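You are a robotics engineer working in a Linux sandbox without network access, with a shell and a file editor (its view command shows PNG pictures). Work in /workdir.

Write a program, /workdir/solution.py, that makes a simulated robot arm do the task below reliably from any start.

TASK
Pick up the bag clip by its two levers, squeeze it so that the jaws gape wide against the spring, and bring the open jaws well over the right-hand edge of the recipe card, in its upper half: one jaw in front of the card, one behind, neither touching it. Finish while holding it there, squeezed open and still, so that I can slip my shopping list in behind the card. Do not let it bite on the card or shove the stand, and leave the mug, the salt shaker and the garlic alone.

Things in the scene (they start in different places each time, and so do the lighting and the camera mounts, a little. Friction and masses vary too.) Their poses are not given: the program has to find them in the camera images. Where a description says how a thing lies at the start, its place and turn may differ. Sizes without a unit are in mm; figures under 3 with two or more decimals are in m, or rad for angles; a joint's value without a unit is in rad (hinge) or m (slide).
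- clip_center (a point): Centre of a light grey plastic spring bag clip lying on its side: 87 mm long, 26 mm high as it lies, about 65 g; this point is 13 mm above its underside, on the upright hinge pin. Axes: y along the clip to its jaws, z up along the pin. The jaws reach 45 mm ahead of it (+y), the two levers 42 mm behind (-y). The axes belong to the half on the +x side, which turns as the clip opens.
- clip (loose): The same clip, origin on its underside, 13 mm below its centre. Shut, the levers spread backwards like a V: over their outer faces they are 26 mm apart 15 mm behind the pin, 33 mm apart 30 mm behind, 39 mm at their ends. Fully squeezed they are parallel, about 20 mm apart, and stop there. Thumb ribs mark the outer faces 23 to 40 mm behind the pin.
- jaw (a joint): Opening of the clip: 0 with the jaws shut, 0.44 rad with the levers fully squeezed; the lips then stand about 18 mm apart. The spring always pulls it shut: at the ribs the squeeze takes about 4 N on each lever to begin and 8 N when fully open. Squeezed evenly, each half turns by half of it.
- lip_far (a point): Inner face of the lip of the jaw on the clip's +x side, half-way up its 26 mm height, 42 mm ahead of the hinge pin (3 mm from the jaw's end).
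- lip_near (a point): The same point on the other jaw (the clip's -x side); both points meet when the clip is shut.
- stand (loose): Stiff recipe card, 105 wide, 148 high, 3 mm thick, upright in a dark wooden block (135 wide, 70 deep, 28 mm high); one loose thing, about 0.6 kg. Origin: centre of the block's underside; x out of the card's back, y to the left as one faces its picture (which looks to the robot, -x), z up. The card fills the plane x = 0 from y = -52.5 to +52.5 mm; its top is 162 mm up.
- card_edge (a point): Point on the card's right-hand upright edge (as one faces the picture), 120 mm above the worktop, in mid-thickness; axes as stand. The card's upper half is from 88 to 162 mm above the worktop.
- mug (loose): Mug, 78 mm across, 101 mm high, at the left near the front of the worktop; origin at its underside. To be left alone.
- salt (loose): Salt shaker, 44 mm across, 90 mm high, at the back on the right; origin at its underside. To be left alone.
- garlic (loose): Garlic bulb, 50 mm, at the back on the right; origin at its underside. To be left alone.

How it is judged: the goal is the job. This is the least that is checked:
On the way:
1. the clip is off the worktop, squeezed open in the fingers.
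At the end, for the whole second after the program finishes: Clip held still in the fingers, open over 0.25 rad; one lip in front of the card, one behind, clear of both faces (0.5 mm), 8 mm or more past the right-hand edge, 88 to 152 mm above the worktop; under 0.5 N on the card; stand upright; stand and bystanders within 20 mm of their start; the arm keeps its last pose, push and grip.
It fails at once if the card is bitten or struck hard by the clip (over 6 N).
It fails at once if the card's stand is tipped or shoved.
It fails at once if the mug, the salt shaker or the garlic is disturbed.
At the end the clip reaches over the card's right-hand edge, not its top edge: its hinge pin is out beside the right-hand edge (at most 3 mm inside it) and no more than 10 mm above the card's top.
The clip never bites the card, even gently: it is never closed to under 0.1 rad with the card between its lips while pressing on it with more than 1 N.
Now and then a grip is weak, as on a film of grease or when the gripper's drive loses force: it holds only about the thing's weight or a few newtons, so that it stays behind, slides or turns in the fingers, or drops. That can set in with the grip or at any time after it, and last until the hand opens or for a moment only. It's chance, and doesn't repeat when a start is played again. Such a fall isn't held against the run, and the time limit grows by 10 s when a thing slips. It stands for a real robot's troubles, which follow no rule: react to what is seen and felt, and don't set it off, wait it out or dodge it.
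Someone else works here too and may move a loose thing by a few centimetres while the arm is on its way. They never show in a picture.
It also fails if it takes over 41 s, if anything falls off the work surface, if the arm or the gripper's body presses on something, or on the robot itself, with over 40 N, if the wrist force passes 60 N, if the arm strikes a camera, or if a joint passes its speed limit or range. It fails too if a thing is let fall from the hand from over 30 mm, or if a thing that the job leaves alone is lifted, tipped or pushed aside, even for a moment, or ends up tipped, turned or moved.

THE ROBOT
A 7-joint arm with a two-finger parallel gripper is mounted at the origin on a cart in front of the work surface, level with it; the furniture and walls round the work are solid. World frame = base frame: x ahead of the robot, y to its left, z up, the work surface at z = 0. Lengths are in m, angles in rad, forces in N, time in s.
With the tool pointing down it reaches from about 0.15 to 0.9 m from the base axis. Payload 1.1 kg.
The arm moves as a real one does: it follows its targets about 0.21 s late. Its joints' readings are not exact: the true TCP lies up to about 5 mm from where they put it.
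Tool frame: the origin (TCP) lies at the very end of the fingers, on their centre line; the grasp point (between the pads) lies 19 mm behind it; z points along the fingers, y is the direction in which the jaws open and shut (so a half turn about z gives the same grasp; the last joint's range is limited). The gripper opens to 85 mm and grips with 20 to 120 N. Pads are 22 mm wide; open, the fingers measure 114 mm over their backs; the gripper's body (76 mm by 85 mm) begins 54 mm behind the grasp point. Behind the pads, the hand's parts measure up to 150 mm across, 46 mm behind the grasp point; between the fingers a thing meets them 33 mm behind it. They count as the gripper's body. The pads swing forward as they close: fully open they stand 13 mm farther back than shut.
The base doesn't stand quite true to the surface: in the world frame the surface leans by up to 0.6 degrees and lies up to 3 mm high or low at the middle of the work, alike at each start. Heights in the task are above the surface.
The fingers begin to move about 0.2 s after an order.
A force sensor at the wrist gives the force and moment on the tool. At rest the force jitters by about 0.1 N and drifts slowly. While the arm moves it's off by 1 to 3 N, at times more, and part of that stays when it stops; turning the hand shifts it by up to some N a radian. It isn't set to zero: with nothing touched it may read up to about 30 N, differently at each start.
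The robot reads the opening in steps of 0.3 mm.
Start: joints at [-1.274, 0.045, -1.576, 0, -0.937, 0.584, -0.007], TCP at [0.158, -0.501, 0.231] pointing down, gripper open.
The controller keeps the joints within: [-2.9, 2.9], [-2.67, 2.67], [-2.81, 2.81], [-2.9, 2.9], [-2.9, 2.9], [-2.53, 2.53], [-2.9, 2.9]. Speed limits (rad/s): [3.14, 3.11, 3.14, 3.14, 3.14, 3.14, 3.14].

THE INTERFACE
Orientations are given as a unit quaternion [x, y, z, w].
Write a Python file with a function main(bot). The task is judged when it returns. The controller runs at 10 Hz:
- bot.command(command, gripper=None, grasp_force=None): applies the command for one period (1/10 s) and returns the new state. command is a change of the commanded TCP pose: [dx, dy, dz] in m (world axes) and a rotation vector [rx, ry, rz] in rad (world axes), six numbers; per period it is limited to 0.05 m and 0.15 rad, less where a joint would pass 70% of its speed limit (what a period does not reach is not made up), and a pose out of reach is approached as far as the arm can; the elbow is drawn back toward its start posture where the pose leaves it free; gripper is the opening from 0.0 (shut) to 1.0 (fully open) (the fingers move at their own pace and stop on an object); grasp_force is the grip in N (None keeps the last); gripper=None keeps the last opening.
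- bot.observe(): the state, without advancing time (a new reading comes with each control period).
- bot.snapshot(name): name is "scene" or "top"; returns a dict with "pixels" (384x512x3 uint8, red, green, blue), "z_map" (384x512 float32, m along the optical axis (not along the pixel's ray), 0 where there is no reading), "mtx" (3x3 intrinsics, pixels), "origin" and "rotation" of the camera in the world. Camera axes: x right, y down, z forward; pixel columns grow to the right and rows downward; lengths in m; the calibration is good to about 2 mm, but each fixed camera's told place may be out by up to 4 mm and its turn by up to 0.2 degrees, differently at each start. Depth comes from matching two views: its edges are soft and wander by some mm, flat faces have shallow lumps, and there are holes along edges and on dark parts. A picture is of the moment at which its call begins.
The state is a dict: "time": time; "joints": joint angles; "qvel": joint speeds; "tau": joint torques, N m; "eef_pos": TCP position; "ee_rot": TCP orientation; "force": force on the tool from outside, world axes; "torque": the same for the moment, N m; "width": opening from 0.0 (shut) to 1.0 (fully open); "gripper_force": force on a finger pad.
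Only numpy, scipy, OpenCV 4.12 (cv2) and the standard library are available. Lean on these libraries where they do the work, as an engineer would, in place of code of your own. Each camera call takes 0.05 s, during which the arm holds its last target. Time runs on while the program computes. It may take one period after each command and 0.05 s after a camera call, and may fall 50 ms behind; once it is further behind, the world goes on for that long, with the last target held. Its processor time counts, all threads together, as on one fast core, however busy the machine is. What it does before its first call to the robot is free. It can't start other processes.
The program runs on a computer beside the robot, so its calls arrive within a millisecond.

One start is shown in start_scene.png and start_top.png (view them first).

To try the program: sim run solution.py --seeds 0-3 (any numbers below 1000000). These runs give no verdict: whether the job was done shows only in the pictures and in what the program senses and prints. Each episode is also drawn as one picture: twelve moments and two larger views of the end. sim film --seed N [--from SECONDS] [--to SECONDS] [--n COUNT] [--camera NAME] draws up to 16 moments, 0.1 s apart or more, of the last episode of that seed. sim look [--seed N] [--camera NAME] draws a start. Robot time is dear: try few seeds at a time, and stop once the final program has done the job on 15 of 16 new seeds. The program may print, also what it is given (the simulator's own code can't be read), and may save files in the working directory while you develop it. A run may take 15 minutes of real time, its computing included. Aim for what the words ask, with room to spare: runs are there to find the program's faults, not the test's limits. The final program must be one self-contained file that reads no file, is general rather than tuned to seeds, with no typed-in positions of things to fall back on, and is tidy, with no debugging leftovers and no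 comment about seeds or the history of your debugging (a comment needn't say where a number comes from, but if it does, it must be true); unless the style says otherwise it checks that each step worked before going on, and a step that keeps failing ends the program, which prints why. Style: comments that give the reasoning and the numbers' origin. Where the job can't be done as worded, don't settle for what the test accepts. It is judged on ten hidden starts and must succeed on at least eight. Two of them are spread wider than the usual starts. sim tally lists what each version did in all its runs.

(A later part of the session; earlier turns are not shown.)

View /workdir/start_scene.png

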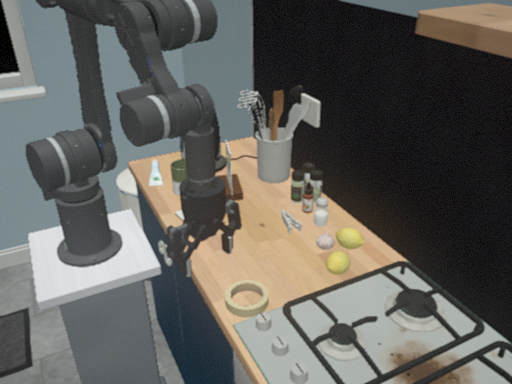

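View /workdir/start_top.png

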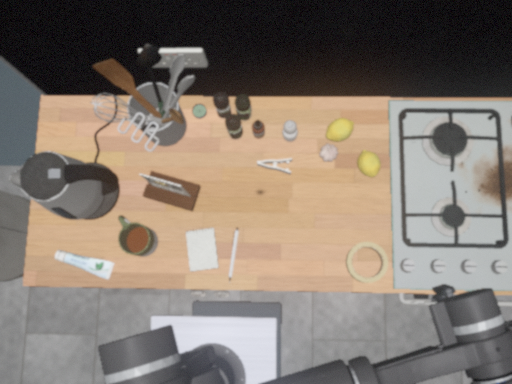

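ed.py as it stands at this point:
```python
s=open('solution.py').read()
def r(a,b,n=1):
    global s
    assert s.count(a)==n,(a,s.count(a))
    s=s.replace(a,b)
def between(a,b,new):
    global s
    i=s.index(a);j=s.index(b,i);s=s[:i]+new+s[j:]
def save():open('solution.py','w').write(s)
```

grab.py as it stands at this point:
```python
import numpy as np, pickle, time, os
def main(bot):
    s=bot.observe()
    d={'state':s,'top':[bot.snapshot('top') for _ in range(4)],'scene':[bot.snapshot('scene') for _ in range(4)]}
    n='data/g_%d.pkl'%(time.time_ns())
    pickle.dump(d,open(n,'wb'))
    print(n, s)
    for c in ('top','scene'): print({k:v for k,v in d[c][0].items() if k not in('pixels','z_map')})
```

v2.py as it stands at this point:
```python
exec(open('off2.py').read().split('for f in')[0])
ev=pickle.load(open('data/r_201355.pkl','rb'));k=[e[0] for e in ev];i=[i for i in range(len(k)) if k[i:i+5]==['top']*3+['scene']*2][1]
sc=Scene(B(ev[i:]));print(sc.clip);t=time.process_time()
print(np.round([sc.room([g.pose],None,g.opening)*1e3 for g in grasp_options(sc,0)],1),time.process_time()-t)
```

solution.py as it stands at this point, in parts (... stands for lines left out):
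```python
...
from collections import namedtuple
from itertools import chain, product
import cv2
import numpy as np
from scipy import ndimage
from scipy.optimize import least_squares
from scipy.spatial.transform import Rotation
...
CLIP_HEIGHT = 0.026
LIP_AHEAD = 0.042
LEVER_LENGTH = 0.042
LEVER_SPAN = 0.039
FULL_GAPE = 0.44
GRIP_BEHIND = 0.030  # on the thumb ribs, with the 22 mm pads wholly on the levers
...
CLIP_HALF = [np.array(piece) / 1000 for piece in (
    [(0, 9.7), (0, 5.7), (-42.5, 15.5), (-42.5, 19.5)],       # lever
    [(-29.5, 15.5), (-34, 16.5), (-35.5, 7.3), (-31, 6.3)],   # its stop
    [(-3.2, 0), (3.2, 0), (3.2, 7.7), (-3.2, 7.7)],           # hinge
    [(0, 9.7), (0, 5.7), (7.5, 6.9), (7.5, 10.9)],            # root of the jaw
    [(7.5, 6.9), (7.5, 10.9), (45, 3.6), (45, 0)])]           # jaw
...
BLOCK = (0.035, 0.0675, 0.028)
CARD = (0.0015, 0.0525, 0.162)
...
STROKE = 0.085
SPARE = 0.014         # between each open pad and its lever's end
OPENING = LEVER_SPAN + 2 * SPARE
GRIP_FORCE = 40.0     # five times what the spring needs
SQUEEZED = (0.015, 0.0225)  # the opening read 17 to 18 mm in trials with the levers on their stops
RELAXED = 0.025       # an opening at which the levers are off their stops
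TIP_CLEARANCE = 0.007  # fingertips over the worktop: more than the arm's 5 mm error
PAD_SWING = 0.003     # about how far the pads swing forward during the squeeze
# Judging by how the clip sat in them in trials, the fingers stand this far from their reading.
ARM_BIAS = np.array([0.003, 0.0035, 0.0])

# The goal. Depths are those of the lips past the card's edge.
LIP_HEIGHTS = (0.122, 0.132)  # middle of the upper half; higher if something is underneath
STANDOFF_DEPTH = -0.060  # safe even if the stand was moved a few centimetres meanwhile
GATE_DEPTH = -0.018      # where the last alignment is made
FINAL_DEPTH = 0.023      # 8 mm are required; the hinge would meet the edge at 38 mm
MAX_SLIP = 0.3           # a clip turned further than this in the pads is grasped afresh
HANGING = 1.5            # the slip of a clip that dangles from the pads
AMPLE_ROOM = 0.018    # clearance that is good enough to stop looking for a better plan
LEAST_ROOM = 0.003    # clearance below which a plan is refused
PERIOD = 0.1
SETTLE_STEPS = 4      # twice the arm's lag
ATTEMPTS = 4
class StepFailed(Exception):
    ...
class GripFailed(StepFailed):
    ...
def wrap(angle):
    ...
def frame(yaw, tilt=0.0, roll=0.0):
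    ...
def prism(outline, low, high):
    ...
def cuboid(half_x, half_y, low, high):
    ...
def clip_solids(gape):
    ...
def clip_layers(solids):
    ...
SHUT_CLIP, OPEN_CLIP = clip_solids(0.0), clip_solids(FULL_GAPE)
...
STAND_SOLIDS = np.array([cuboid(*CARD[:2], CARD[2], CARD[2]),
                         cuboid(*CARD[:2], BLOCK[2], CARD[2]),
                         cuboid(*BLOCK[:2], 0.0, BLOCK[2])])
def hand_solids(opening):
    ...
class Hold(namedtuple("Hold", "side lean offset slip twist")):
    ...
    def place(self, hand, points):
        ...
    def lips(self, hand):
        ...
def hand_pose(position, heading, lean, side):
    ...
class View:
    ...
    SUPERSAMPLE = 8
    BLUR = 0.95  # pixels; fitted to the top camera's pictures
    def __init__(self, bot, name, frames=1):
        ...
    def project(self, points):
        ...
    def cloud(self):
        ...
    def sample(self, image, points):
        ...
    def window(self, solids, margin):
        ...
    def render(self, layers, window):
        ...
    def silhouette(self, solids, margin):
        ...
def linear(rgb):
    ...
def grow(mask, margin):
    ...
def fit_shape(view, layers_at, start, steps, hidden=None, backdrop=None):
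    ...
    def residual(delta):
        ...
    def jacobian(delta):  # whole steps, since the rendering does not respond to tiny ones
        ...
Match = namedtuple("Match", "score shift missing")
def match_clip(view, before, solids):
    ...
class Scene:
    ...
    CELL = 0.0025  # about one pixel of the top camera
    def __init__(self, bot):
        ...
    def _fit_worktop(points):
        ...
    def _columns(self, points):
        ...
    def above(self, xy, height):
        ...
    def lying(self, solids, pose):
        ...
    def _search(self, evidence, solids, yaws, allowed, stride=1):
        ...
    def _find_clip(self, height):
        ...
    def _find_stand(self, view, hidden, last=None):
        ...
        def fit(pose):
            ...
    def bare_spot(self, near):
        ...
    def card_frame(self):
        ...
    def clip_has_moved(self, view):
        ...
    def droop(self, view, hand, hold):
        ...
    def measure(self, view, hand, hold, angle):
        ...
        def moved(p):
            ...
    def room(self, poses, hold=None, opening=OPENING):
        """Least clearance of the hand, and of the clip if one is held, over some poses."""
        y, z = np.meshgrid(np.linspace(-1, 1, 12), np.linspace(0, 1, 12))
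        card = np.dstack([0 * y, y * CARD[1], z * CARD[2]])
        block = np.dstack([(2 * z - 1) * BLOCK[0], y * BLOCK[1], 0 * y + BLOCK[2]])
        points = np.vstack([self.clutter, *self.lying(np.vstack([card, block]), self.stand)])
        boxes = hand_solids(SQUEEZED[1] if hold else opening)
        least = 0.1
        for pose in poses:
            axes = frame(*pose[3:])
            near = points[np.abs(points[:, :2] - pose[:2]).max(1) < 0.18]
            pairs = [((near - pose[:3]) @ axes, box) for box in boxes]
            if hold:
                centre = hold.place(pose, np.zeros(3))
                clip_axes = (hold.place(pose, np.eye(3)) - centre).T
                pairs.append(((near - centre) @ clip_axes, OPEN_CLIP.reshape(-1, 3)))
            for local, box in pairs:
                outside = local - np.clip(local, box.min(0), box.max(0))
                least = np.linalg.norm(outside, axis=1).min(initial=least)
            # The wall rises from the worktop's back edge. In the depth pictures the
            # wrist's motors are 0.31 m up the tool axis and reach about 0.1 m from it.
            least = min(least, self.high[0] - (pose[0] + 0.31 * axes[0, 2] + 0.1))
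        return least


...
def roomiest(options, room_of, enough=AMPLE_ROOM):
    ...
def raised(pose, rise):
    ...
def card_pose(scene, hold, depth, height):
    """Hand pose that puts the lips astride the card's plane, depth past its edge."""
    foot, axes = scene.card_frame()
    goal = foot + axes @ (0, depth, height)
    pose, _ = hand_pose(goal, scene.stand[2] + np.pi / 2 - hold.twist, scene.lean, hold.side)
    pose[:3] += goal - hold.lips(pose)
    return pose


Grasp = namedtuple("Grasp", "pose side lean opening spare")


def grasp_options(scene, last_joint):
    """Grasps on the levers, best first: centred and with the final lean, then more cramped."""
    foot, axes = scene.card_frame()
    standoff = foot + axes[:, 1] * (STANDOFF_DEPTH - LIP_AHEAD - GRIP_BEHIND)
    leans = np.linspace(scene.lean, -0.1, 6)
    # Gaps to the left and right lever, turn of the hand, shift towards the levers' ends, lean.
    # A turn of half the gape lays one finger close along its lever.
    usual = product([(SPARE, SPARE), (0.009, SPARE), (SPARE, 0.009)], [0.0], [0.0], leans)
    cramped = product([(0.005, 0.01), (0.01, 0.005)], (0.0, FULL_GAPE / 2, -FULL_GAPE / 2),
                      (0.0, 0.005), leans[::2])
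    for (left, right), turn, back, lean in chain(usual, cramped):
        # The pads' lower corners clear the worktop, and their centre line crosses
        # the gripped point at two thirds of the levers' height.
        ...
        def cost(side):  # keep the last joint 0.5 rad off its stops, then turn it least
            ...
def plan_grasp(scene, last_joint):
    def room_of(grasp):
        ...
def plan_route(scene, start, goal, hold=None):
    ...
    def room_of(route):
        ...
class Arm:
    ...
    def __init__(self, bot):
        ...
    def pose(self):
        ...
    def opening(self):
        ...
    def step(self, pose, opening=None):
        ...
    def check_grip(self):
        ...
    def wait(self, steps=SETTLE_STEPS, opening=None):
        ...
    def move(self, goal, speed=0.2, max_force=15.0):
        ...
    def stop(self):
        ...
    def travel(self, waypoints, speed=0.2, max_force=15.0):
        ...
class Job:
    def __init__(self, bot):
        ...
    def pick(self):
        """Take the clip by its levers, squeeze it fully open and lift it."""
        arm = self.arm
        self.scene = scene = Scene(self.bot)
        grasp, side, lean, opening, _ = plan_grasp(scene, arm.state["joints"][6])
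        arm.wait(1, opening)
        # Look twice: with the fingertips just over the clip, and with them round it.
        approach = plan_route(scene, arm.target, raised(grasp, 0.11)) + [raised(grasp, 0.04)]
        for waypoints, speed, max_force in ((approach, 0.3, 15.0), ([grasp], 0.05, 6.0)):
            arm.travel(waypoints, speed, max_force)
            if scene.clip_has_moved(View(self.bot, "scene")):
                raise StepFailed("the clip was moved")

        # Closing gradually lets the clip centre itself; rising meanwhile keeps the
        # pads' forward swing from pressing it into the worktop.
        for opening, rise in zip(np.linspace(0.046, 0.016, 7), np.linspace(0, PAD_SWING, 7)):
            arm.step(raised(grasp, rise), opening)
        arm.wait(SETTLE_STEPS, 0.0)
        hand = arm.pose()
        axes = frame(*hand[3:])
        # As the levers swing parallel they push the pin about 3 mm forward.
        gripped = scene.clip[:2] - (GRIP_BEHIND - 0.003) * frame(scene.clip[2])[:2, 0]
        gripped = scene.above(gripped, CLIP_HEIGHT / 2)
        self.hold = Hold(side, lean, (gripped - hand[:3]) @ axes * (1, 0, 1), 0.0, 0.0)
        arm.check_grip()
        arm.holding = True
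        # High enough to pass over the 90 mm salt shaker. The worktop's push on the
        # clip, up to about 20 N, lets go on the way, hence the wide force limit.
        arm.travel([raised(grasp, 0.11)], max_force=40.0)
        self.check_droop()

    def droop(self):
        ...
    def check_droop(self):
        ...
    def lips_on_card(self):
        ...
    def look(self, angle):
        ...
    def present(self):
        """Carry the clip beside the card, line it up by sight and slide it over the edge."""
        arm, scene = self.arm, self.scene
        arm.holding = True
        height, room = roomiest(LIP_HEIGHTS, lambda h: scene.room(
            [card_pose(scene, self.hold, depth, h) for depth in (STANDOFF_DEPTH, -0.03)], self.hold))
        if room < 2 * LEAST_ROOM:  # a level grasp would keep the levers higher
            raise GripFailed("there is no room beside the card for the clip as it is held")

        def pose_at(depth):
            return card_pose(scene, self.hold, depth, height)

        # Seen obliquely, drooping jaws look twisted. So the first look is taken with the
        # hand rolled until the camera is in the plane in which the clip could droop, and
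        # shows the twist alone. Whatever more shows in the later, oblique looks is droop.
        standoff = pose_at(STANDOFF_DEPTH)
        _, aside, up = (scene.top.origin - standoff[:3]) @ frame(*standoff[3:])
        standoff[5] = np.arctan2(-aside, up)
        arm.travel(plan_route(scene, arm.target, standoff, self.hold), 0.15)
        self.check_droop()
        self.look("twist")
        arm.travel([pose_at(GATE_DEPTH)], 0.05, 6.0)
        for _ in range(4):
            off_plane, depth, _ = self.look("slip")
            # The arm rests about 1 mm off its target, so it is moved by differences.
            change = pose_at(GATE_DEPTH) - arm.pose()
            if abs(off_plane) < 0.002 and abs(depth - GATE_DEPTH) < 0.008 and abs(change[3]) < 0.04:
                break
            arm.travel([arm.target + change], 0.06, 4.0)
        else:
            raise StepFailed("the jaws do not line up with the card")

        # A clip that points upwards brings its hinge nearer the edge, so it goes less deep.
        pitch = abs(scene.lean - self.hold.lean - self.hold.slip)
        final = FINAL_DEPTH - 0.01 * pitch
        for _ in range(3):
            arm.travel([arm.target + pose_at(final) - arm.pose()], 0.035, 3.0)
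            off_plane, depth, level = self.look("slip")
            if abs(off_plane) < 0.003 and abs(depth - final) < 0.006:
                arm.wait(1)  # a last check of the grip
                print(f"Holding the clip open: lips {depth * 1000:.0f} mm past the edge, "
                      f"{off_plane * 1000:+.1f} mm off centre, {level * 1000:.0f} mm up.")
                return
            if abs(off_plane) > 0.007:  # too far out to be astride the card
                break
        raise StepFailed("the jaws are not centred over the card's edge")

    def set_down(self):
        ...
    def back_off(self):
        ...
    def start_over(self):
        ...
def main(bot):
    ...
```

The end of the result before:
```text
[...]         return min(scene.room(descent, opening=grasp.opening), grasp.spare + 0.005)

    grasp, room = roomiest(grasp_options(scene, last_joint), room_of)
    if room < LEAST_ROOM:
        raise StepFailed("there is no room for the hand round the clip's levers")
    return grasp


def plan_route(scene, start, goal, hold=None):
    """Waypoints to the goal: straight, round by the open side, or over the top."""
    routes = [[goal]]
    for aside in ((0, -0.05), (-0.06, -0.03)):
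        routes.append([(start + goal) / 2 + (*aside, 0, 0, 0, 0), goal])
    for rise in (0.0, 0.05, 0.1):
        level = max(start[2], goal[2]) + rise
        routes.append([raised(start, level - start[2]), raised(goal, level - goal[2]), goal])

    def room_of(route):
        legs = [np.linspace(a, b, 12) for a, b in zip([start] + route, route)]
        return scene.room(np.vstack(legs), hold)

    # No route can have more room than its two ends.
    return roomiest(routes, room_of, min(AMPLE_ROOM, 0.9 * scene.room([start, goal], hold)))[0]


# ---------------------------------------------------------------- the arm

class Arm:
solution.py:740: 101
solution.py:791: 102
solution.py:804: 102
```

```bash
cd /workdir; python3 - <<'E'
from ed import *
r('''        raised = view.sample(cv2.blur(height, (5, 5)), grid)
        allowed = (raised > 0.003) & (raised < 0.04)''','''        relief = view.sample(cv2.blur(height, (5, 5)), grid)
        allowed = (relief > 0.003) & (relief < 0.04)''')
r("if quality > 0.75:","if quality > 0.75:  # right fits gave 0.88 or more in trials")
r("        if quality < 0.7:\n            raise StepFailed","        if quality < 0.8:\n            raise StepFailed")
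r("edge at 38 mm","edge near 39 mm")
r("it also grasps with that lean, which leaves the clip level.","where there is room it grasps with that lean too, which\nleaves the clip level.")
r("  # the tip lands where it will lie","  # tip lands where it will lie")
r('''            [card_pose(scene, self.hold, depth, h) for depth in (STANDOFF_DEPTH, -0.03)], self.hold))''','''            [card_pose(scene, self.hold, d, h) for d in (STANDOFF_DEPTH, -0.03)], self.hold))''')
r('''            position = np.r_[spot - GRIP_BEHIND / 2 * frame(heading)[:2, 0], max(arm.target[2], 0.12)]''','''            position = np.r_[spot - GRIP_BEHIND / 2 * frame(heading)[:2, 0],
                             max(arm.target[2], 0.12)]''')
r("        backdrop = self.backdrop.copy()\n","        # The jaws may be seen against the block, so it is painted into the backdrop.\n        backdrop = self.backdrop.copy()\n")
r("        view.grey &= ~hidden\n","        # A coarse match first, or the fit might take one jaw for the other.\n        view.grey &= ~hidden\n")
r("the opening read 17 to 18 mm in trials with the levers on their stops","the opening read 16 to 18 mm in trials with the levers on their stops")
save()
E
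awk 'length>100' solution.py; sim run solution.py --seeds 100-107
```

```text
seed 100: ran (13.94 s, 0.19 s of it while the program computed)
  peaks (forces smoothed over 0.04 s; joint_speed as a share of its limit): {'wrist_N': 16.21, 'joint_speed': 0.44}
  printed:
    Holding the clip open: lips 23 mm past the edge, -0.7 mm off centre, 129 mm up.
seed 101: ran (13.9 s, 0.45 s of it while the program computed)
  peaks (forces smoothed over 0.04 s; joint_speed as a share of its limit): {'wrist_N': 16.72, 'joint_speed': 0.27}
  printed:
    Holding the clip open: lips 22 mm past the edge, -1.2 mm off centre, 129 mm up.
seed 102: ran (19.57 s, 0.42 s of it while the program computed)
  peaks (forces smoothed over 0.04 s; joint_speed as a share of its limit): {'wrist_N': 12.24, 'joint_speed': 0.38}; upsets: ['clip was moved 26 mm at 1.7 s']
  printed:
    Attempt 1 failed at 3.3 s: the clip was moved.
    Holding the clip open: lips 23 mm past the edge, -1.3 mm off centre, 134 mm up.
seed 103: ran (22.73 s, 0.78 s of it while the program computed)
  peaks (forces smoothed over 0.04 s; joint_speed as a share of its limit): {'wrist_N': 10.96, 'joint_speed': 0.39}; upsets: ['clip was moved 18 mm at 1.6 s']
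  printed:
    Attempt 1 failed at 3.2 s: the clip was moved.
    Holding the clip open: lips 21 mm past the edge, -1.1 mm off centre, 122 mm up.
seed 104: ran (17.96 s, 0.21 s of it while the program computed)
  peaks (forces smoothed over 0.04 s; joint_speed as a share of its limit): {'wrist_N': 13.11, 'joint_speed': 0.29}
  printed:
    Holding the clip open: lips 22 mm past the edge, +0.4 mm off centre, 119 mm up.
seed 105: ran (19.62 s, 0.38 s of it while the program computed)
  peaks (forces smoothed over 0.04 s; joint_speed as a share of its limit): {'wrist_N': 17.9, 'joint_speed': 0.2}; upsets: ['clip was moved 29 mm at 1.5 s']
  printed:
    Attempt 1 failed at 3.0 s: the clip was moved.
    Holding the clip open: lips 22 mm past the edge, +0.6 mm off centre, 117 mm up.
seed 106: ran (15.03 s, 0.18 s of it while the program computed)
  peaks (forces smoothed over 0.04 s; joint_speed as a share of its limit): {'wrist_N': 11.05, 'joint_speed': 0.54}
  printed:
    Holding the clip open: lips 23 mm past the edge, -1.3 mm off centre, 131 mm up.
seed 107: stopped at 41.00 s: out of time (41.0 s, 0.56 s of it while the program computed)
  peaks (forces smoothed over 0.04 s; joint_speed as a share of its limit): {'wrist_N': 17.68, 'joint_speed': 0.21}
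  printed:
    Attempt 1 failed at 6.8 s: there is no room beside the card for the clip as it is held.
    Attempt 2 failed at 20.7 s: there is no room beside the card for the clip as it is held.
    Attempt 3 failed at 34.4 s: there is no room beside the card for the clip as it is held.
seed 100 drawn, picture: /workdir/pics/film_50_100.png
seed 101 drawn, picture: /workdir/pics/film_50_101.png
seed 102 drawn, picture: /workdir/pics/film_50_102.png
seed 103 drawn, picture: /workdir/pics/film_50_103.png
seed 104 drawn, picture: /workdir/pics/film_50_104.png
seed 105 drawn, picture: /workdir/pics/film_50_105.png
seed 106 drawn, picture: /workdir/pics/film_50_106.png
seed 107 drawn, picture: /workdir/pics/film_50_107.png
8 run
```

View /workdir/pics/film_50_107.png

```bash
cd /workdir; sim run grab.py --seeds 107 >/dev/null; mv data/g_*.pkl data/s107.pkl; cat > v2.py <<'E'
exec(open('off.py').read().split('for i in')[0])
sc=Scene(B(pickle.load(open('data/s107.pkl','rb'))));g=plan_grasp(sc,0);h=Hold(g.side,sc.lean,np.zeros(3),0,0)
for d in(-.06,-.03,0,.023):
    p=card_pose(sc,h,d,.122);print(p,sc.room([p],h),sc.high[0]-(p[0]+.31*frame(*p[3:])[0,2]+.1))
E
python3 v2.py
```

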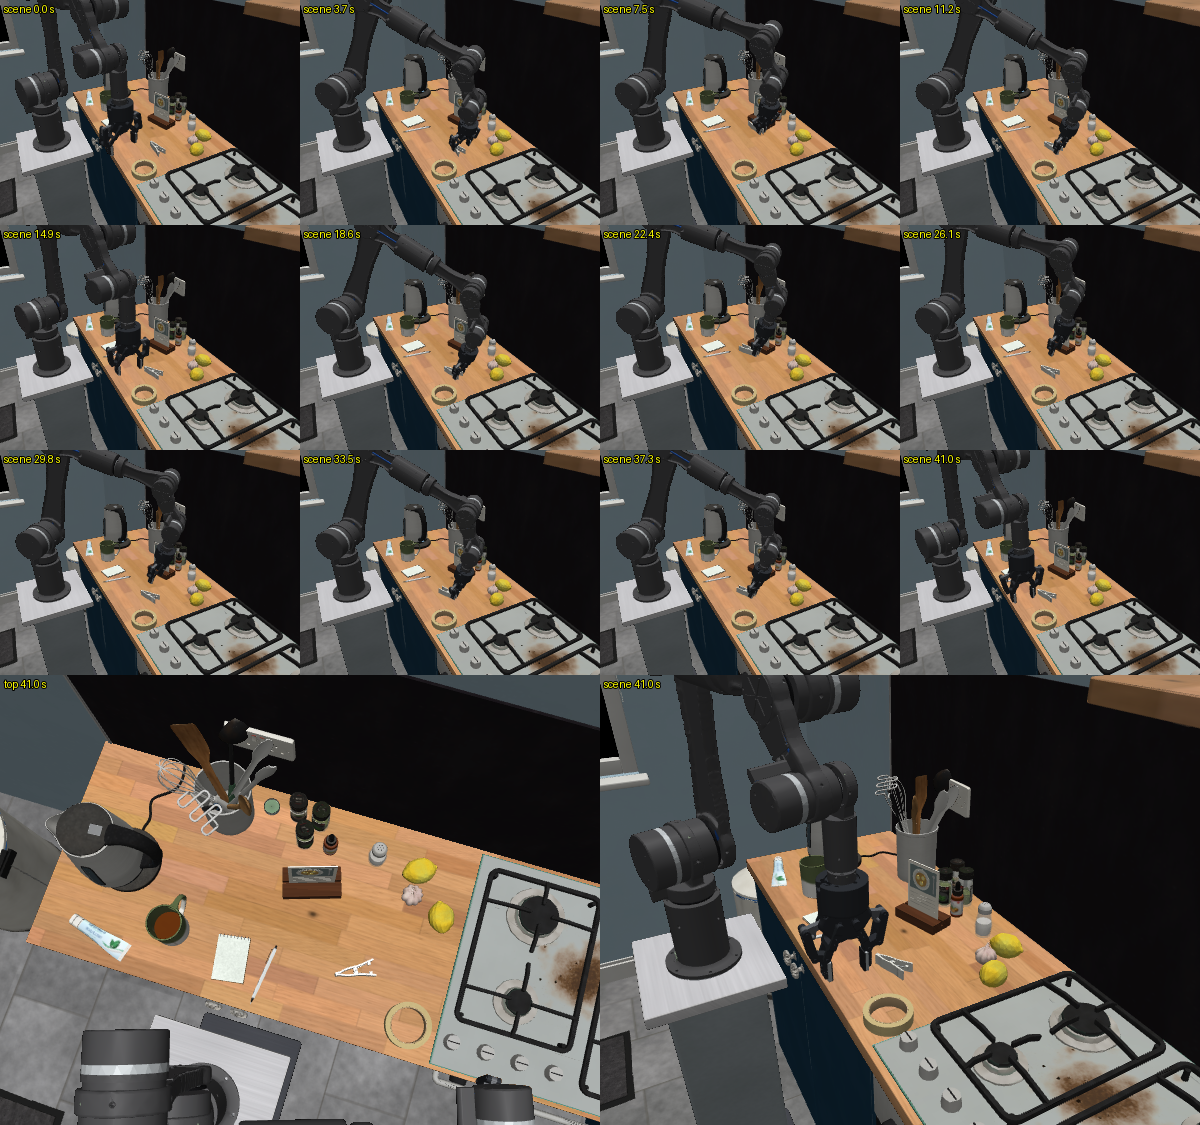

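```text
clip [ 0.401 -0.287  1.677] stand [ 0.535 -0.092  0.319] grasp [-1.     0.319  0.067  0.014] L 0.32 room 0.028 [0.95, 0.95, 0.96]
[ 0.593 -0.268  0.121 -1.252  0.319  0.   ] 0.005421003860910267 0.005421003860910267
[ 0.583 -0.239  0.121 -1.252  0.319  0.   ] 0.014834493470973209 0.014834493470973209
[ 0.574 -0.211  0.121 -1.252  0.319  0.   ] 0.0 0.024247983081036262
[ 0.567 -0.189  0.121 -1.252  0.319  0.   ] 0.0 0.031464991782084395
```

```bash
cd /workdir; python3 - <<'E'
from ed import *
between("            # The wall rises","\n\n# ------",'''            least = min(least, self.wall_room(pose))
        return least

    def wall_room(self, pose):
        """Clearance between the wrist and the wall, which rises from the worktop's back edge.

        Going by the depth pictures, the wrist's motors are 0.31 m up the tool axis and
        reach no more than 0.08 m from it towards the wall.
        """
        return self.high[0] - (pose[0] + WRIST_UP * frame(*pose[3:])[0, 2] + 0.08)
''')
r("the wrist's motors are 0.31 m up the tool axis and\n        reach no more than 0.08 m from it towards","the wrist's motors reach no more than 0.08 m from\n        the tool axis towards")
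r("# Judging by how","WRIST_UP = 0.31       # from the TCP to the wrist's motors, read off depth pictures\n# Judging by how")
r('''    pose[:3] += goal - hold.lips(pose)
    return pose
''','''    pose[:3] += goal - hold.lips(pose)
    # Close to the wall, roll the wrist away from it: 0.12 rad costs each lip 1.6 mm of gap.
    roll = np.clip((AMPLE_ROOM - scene.wall_room(pose)) / WRIST_UP, 0.0, 0.12)
    pose[5] = -hold.side * roll
    pose[:3] += goal - hold.lips(pose)
    return pose


def standoff_pose(scene, hold, height):
    """Pose for the first look beside the card.

    Seen obliquely, drooping jaws look twisted. So the hand is rolled until the top camera
    lies in the plane in which the clip could droop, and sees the twist alone. Whatever
    more shows in the later, oblique looks is droop.
    """
    pose = card_pose(scene, hold, STANDOFF_DEPTH, height)
    _, aside, up = (scene.top.origin - pose[:3]) @ frame(*pose[3:5])
    pose[5] = np.arctan2(-aside, up)
    return pose
''')
between("        height, room = roomiest(LIP","        self.check_droop()\n        self.look(\"twist\")",'''        height, room = roomiest(LIP_HEIGHTS, lambda h: scene.room(
            [standoff_pose(scene, self.hold, h), card_pose(scene, self.hold, -0.035, h)], self.hold))
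        if room < 2 * LEAST_ROOM and self.hold.lean < scene.lean:
            raise GripFailed("held at this slant, the levers would be too low beside the card")
        if room < LEAST_ROOM:
            raise StepFailed("there is no room for the hand beside the card")

        def pose_at(depth):
            return card_pose(scene, self.hold, depth, height)

        standoff = standoff_pose(scene, self.hold, height)
        arm.travel(plan_route(scene, arm.target, standoff, self.hold), 0.15)
''')
r("            [standoff_pose(scene, self.hold, h), card_pose(scene, self.hold, -0.035, h)], self.hold))","            [standoff_pose(scene, self.hold, h), card_pose(scene, self.hold, -0.035, h)],\n            self.hold))")
save()
E
cat >> v2.py <<'E'
sc.stand=np.array([.56,-.09,.5])
for s in(1,-1):
    h=h._replace(side=s);p=card_pose(sc,h,-.018,.122);print(p,sc.wall_room(p),sc.wall_room(p*(1,1,1,1,1,0)))
E
python3 v2.py; sim run solution.py --seeds 107,200-207
```

```text
clip [ 0.401 -0.287  1.677] stand [ 0.535 -0.092  0.319] grasp [-1.     0.319  0.067  0.014] L 0.32 room 0.028 [0.95, 0.95, 0.96]
[ 0.593 -0.268  0.121 -1.252  0.319  0.   ] 0.025421003860910285 0.005421003860910267
[ 0.583 -0.239  0.121 -1.252  0.319  0.   ] 0.02808461478012278 0.014834493470973209
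[ 0.574 -0.211  0.121 -1.252  0.319  0.   ] 0.0 0.024247983081036262
[ 0.567 -0.189  0.121 -1.252  0.319  0.   ] 0.0 0.031464991782084395
[ 0.626 -0.216  0.121  2.071 -0.319 -0.12 ] 0.008931064352867613 -0.023971519443748535
[ 0.626 -0.216  0.121 -1.071  0.319  0.12 ] 0.008931064352867613 -0.023971519443748535
seed 107: ran (13.33 s, 0.18 s of it while the program computed)
  peaks (forces smoothed over 0.04 s; joint_speed as a share of its limit): {'wrist_N': 16.67, 'joint_speed': 0.19}
  printed:
    Holding the clip open: lips 24 mm past the edge, +0.6 mm off centre, 125 mm up.
seed 200: ran (15.77 s, 0.22 s of it while the program computed)
  peaks (forces smoothed over 0.04 s; joint_speed as a share of its limit): {'wrist_N': 15.24, 'joint_speed': 0.28}
  printed:
    Holding the clip open: lips 23 mm past the edge, +0.4 mm off centre, 119 mm up.
seed 201: ran (13.15 s, 0.2 s of it while the program computed)
  peaks (forces smoothed over 0.04 s; joint_speed as a share of its limit): {'wrist_N': 14.94, 'joint_speed': 0.29}
  printed:
    Holding the clip open: lips 22 mm past the edge, +1.6 mm off centre, 116 mm up.
seed 202: ran (13.29 s, 0.24 s of it while the program computed)
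  peaks (forces smoothed over 0.04 s; joint_speed as a share of its limit): {'wrist_N': 16.4, 'joint_speed': 0.26}
  printed:
    Holding the clip open: lips 24 mm past the edge, -1.3 mm off centre, 131 mm up.
seed 203: ran (19.91 s, 0.36 s of it while the program computed)
  peaks (forces smoothed over 0.04 s; joint_speed as a share of its limit): {'wrist_N': 16.49, 'joint_speed': 0.26}; upsets: ['clip was moved 23 mm at 1.9 s']
  printed:
    Attempt 1 failed at 3.3 s: the clip was moved.
    Holding the clip open: lips 24 mm past the edge, -0.3 mm off centre, 126 mm up.
seed 204: ran (13.06 s, 0.21 s of it while the program computed)
  peaks (forces smoothed over 0.04 s; joint_speed as a share of its limit): {'wrist_N': 14.7, 'joint_speed': 0.34}
  printed:
    Holding the clip open: lips 22 mm past the edge, +0.3 mm off centre, 117 mm up.
seed 205: ran (21.98 s, 0.43 s of it while the program computed)
  peaks (forces smoothed over 0.04 s; joint_speed as a share of its limit): {'wrist_N': 16.33, 'joint_speed': 0.3}; upsets: ['clip was moved 21 mm at 2.1 s']
  printed:
    Attempt 1 failed at 4.0 s: the clip was moved.
    Holding the clip open: lips 22 mm past the edge, -1.5 mm off centre, 127 mm up.
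seed 206: ran (23.89 s, 0.44 s of it while the program computed)
  peaks (forces smoothed over 0.04 s; joint_speed as a share of its limit): {'wrist_N': 15.1, 'joint_speed': 0.31}; upsets: ['clip was moved 22 mm at 2.8 s']
  printed:
    Attempt 1 failed at 4.9 s: the clip was moved.
    Holding the clip open: lips 23 mm past the edge, -0.1 mm off centre, 125 mm up.
seed 207: ran (22.42 s, 0.37 s of it while the program computed)
  peaks (forces smoothed over 0.04 s; joint_speed as a share of its limit): {'wrist_N': 13.6, 'joint_speed': 0.3}; upsets: ['clip was moved 16 mm at 1.8 s']
  printed:
    Attempt 1 failed at 4.1 s: the clip was moved.
    Holding the clip open: lips 23 mm past the edge, -0.1 mm off centre, 122 mm up.
seed 107 drawn, picture: /workdir/pics/film_60_107.png
seed 200 drawn, picture: /workdir/pics/film_60_200.png
seed 201 drawn, picture: /workdir/pics/film_60_201.png
seed 202 drawn, picture: /workdir/pics/film_60_202.png
seed 203 drawn, picture: /workdir/pics/film_60_203.png
seed 204 drawn, picture: /workdir/pics/film_60_204.png
seed 205 drawn, picture: /workdir/pics/film_60_205.png
seed 206 drawn, picture: /workdir/pics/film_60_206.png
seed 207 drawn, picture: /workdir/pics/film_60_207.png
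9 run
```

```bash
cd /workdir; sim run solution.py --seeds 208-215 | grep -v drawn; python3 - <<'E'
import cv2,glob,numpy as np
for n,rg in(('a',range(200,208)),('b',range(208,216))):
    T=[]
    for s in rg:
        a=cv2.imread(glob.glob(f'pics/film_*_{s}.png')[0]);t=cv2.resize(np.hstack([a[825:945,165:365],a[835:955,860:990]]),None,fx=3,fy=3,interpolation=2);cv2.putText(t,str(s),(5,25),0,.9,(0,255,255),2);T.append(t)
    cv2.imwrite(f'pics/end_{n}.png',np.vstack([np.hstack(T[i:i+2]) for i in range(0,8,2)]))
E
```

View /workdir/pics/end_a.png

View /workdir/pics/end_b.png

```text
seed 208: ran (13.87 s, 0.22 s of it while the program computed)
  peaks (forces smoothed over 0.04 s; joint_speed as a share of its limit): {'wrist_N': 13.6, 'joint_speed': 0.3}
  printed:
    Holding the clip open: lips 23 mm past the edge, +0.8 mm off centre, 118 mm up.
seed 209: ran (18.48 s, 0.43 s of it while the program computed)
  peaks (forces smoothed over 0.04 s; joint_speed as a share of its limit): {'wrist_N': 15.87, 'joint_speed': 0.29}
  printed:
    Holding the clip open: lips 23 mm past the edge, -0.3 mm off centre, 123 mm up.
seed 210: ran (20.57 s, 0.42 s of it while the program computed)
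  peaks (forces smoothed over 0.04 s; joint_speed as a share of its limit): {'wrist_N': 13.03, 'joint_speed': 0.38}; upsets: ['clip was moved 23 mm at 1.7 s']
  printed:
    Attempt 1 failed at 3.2 s: the clip was moved.
    Holding the clip open: lips 23 mm past the edge, +0.6 mm off centre, 122 mm up.
seed 211: ran (24.0 s, 0.45 s of it while the program computed)
  peaks (forces smoothed over 0.04 s; joint_speed as a share of its limit): {'wrist_N': 12.55, 'joint_speed': 0.39}; upsets: ['clip was moved 22 mm at 2.8 s']
  printed:
    Attempt 1 failed at 5.0 s: the clip was moved.
    Holding the clip open: lips 23 mm past the edge, -0.5 mm off centre, 131 mm up.
seed 212: ran (12.95 s, 0.2 s of it while the program computed)
  peaks (forces smoothed over 0.04 s; joint_speed as a share of its limit): {'wrist_N': 18.73, 'joint_speed': 0.36}
  printed:
    Holding the clip open: lips 22 mm past the edge, -0.4 mm off centre, 123 mm up.
seed 213: ran (14.12 s, 0.17 s of it while the program computed)
  peaks (forces smoothed over 0.04 s; joint_speed as a share of its limit): {'wrist_N': 14.24, 'joint_speed': 0.5}
  printed:
    Holding the clip open: lips 22 mm past the edge, +1.6 mm off centre, 112 mm up.
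seed 214: ran (24.42 s, 0.47 s of it while the program computed)
  peaks (forces smoothed over 0.04 s; joint_speed as a share of its limit): {'wrist_N': 14.49, 'joint_speed': 0.31}; upsets: ['clip was moved 24 mm at 2.6 s']
  printed:
    Attempt 1 failed at 4.8 s: the clip was moved.
    Holding the clip open: lips 22 mm past the edge, -0.3 mm off centre, 123 mm up.
seed 215: ran (20.82 s, 0.38 s of it while the program computed)
  peaks (forces smoothed over 0.04 s; joint_speed as a share of its limit): {'wrist_N': 9.92, 'joint_speed': 0.41}; upsets: ['clip was moved 25 mm at 1.8 s']
  printed:
    Attempt 1 failed at 3.8 s: the clip was moved.
    Holding the clip open: lips 23 mm past the edge, +0.4 mm off centre, 123 mm up.
8 run
```

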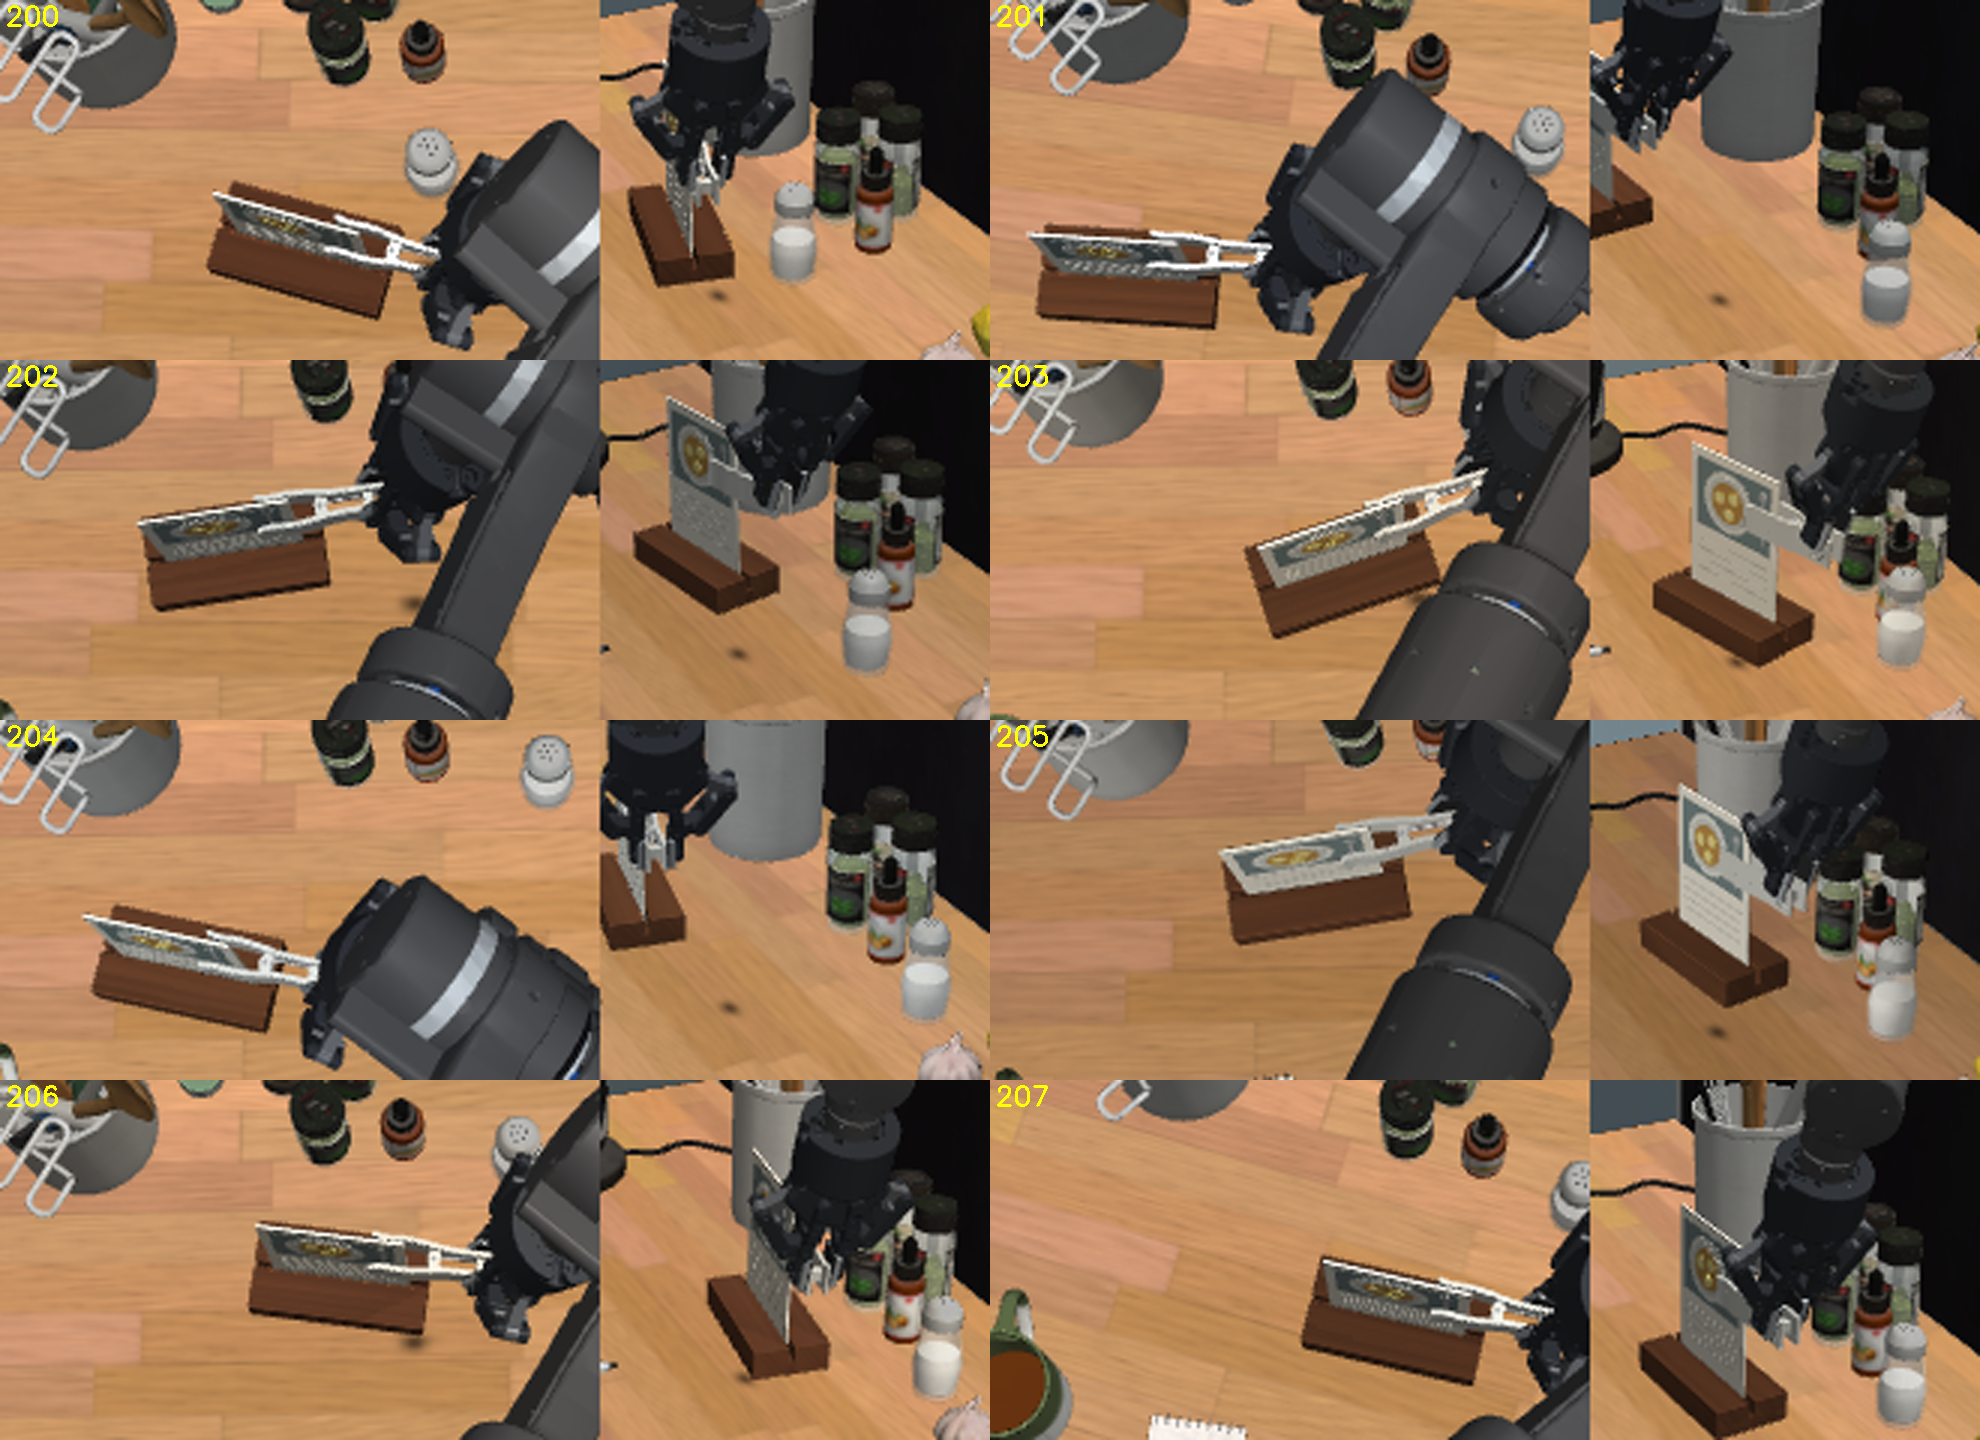

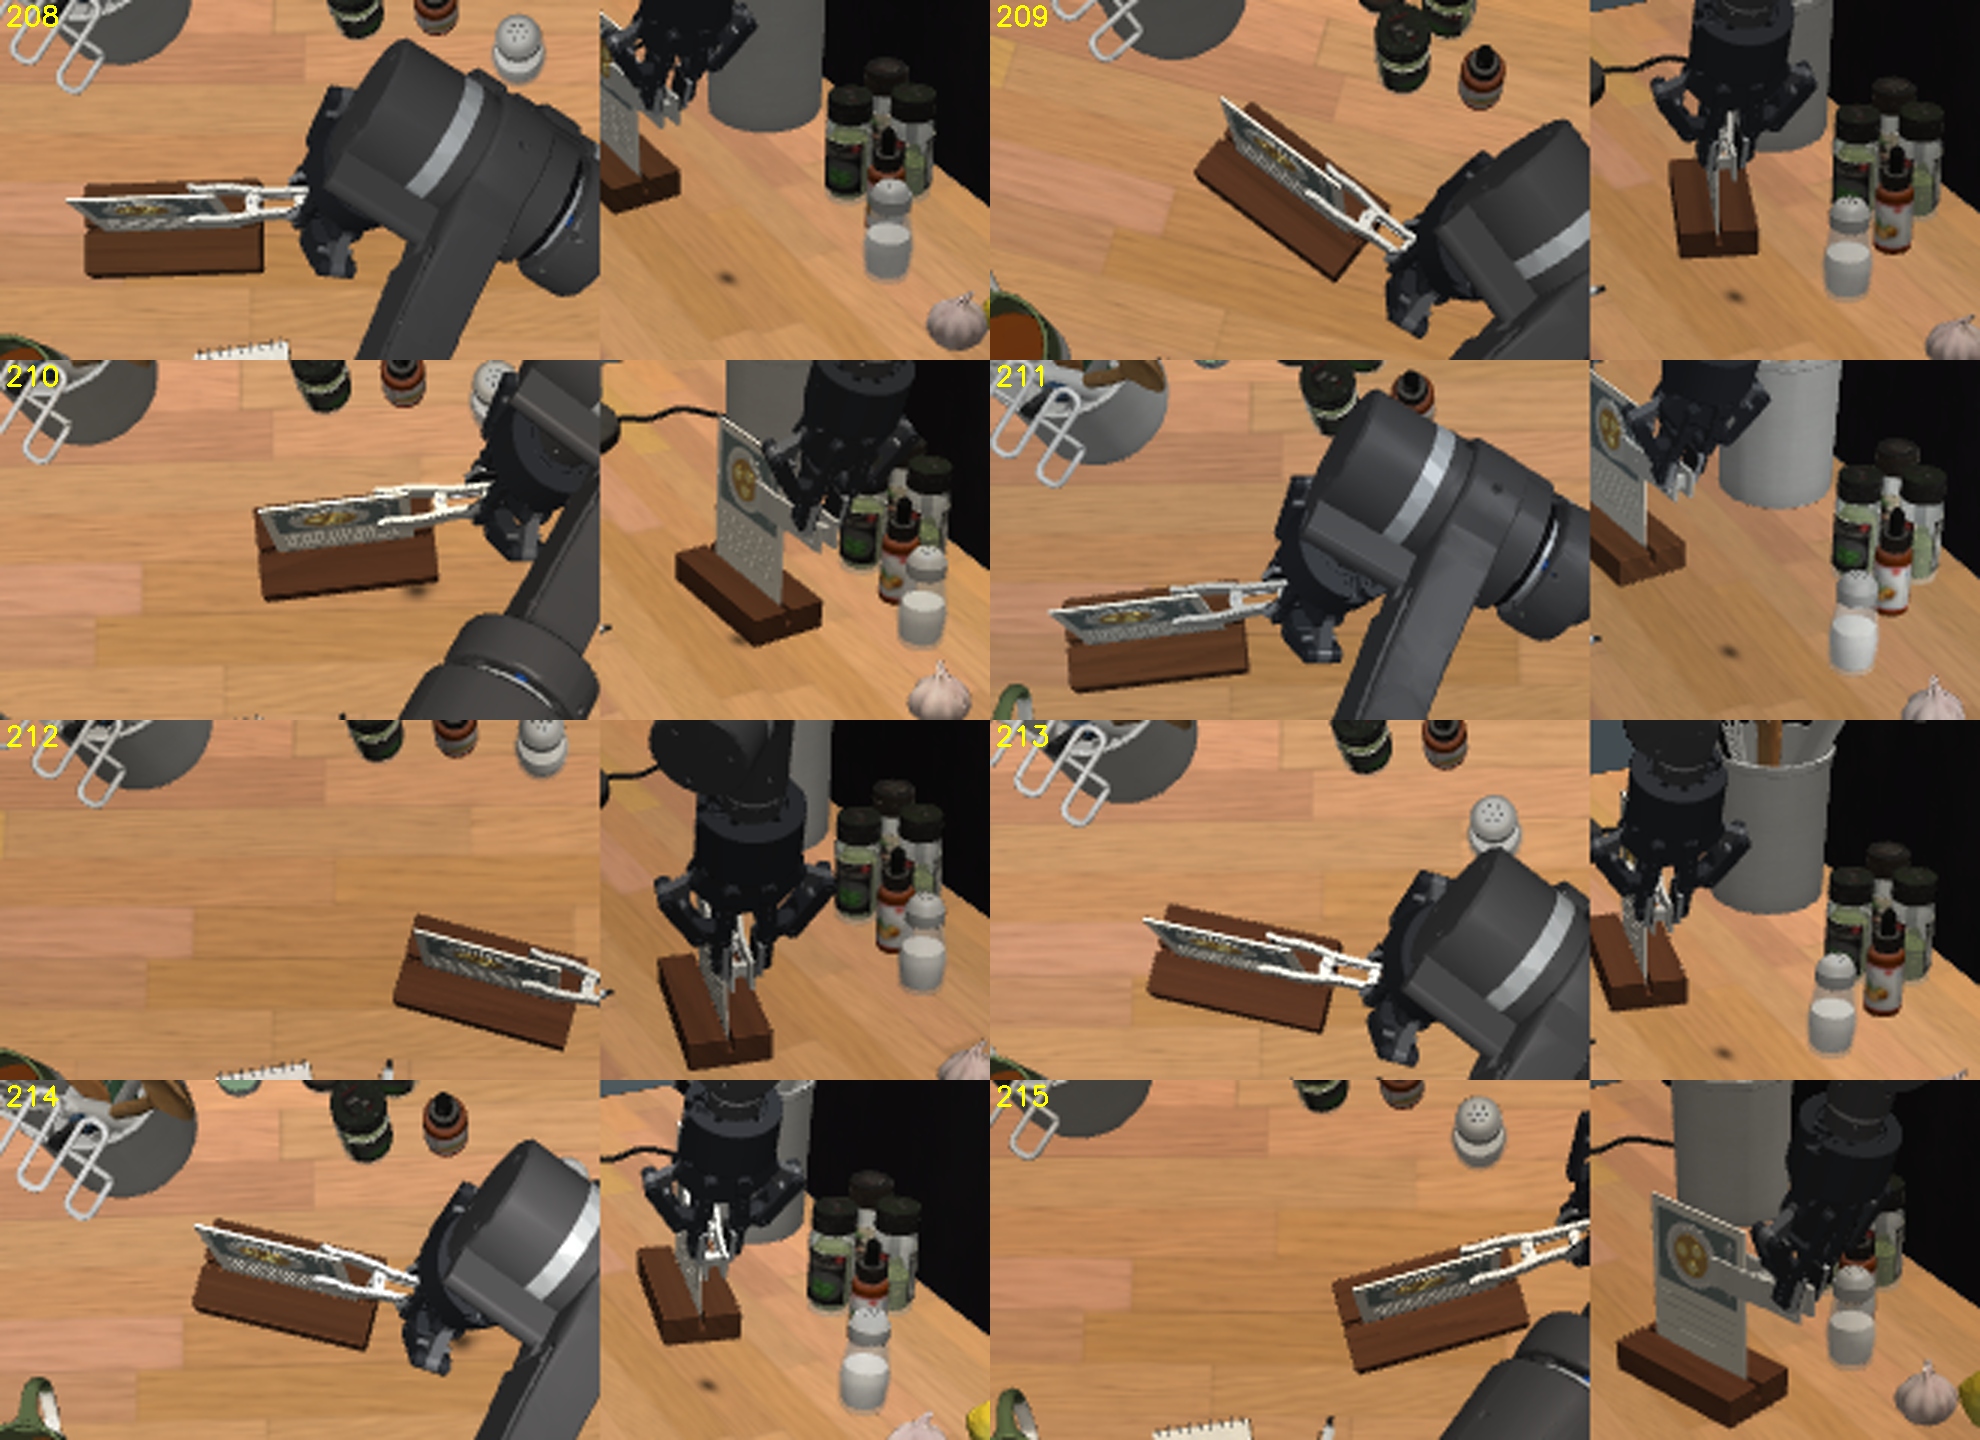

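```bash
cd /workdir; sim tally; grep -nE "seed|open\(|pickle" solution.py; wc -l solution.py
```

```text
version 1, grab.py: 9 runs, on seeds 0-7,107; peak wrist force 0 N, highest fall 0 mm, largest shift of a thing to be left alone 0 mm
version 2, exp.py: 2 runs, on seeds 0-1; peak wrist force 28 N, highest fall 0 mm, largest shift of a thing to be left alone 0 mm
version 3, dbg.py: 4 runs, on seeds 0-1,3,6; peak wrist force 21 N, highest fall 0 mm, largest shift of a thing to be left alone 0 mm
version 4, dbg.py: 4 runs, on seeds 0,2-3,6; peak wrist force 19 N, highest fall 0 mm, largest shift of a thing to be left alone 0 mm
version 5, dbg.py: 8 runs, on seeds 8-15; peak wrist force 17 N, highest fall 3 mm, largest shift of a thing to be left alone 0 mm
version 6, dbg.py: 5 runs, on seeds 9-10,12,14-15; peak wrist force 19 N, highest fall 51 mm, largest shift of a thing to be left alone 13 mm
version 7, dbg.py: 3 runs, on seeds 1,12-13; peak wrist force 17 N, highest fall 8 mm, largest shift of a thing to be left alone 1 mm
version 8, dbg.py: 4 runs, on seeds 1,6-7,11; peak wrist force 18 N, highest fall 0 mm, largest shift of a thing to be left alone 0 mm
version 9, dbg.py: 1 runs, on seeds 1; peak wrist force 12 N, highest fall 0 mm, largest shift of a thing to be left alone 0 mm
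version 10, dbg.py: 3 runs, on seeds 4,6,14; peak wrist force 18 N, highest fall 0 mm, largest shift of a thing to be left alone 1 mm
version 11, solution.py: 8 runs, on seeds 100-107; peak wrist force 18 N, highest fall 0 mm, largest shift of a thing to be left alone 0 mm
version 12, solution.py as it stands: 17 runs, on seeds 107,200-215; peak wrist force 19 N, highest fall 0 mm, largest shift of a thing to be left alone 0 mm
884 solution.py
```

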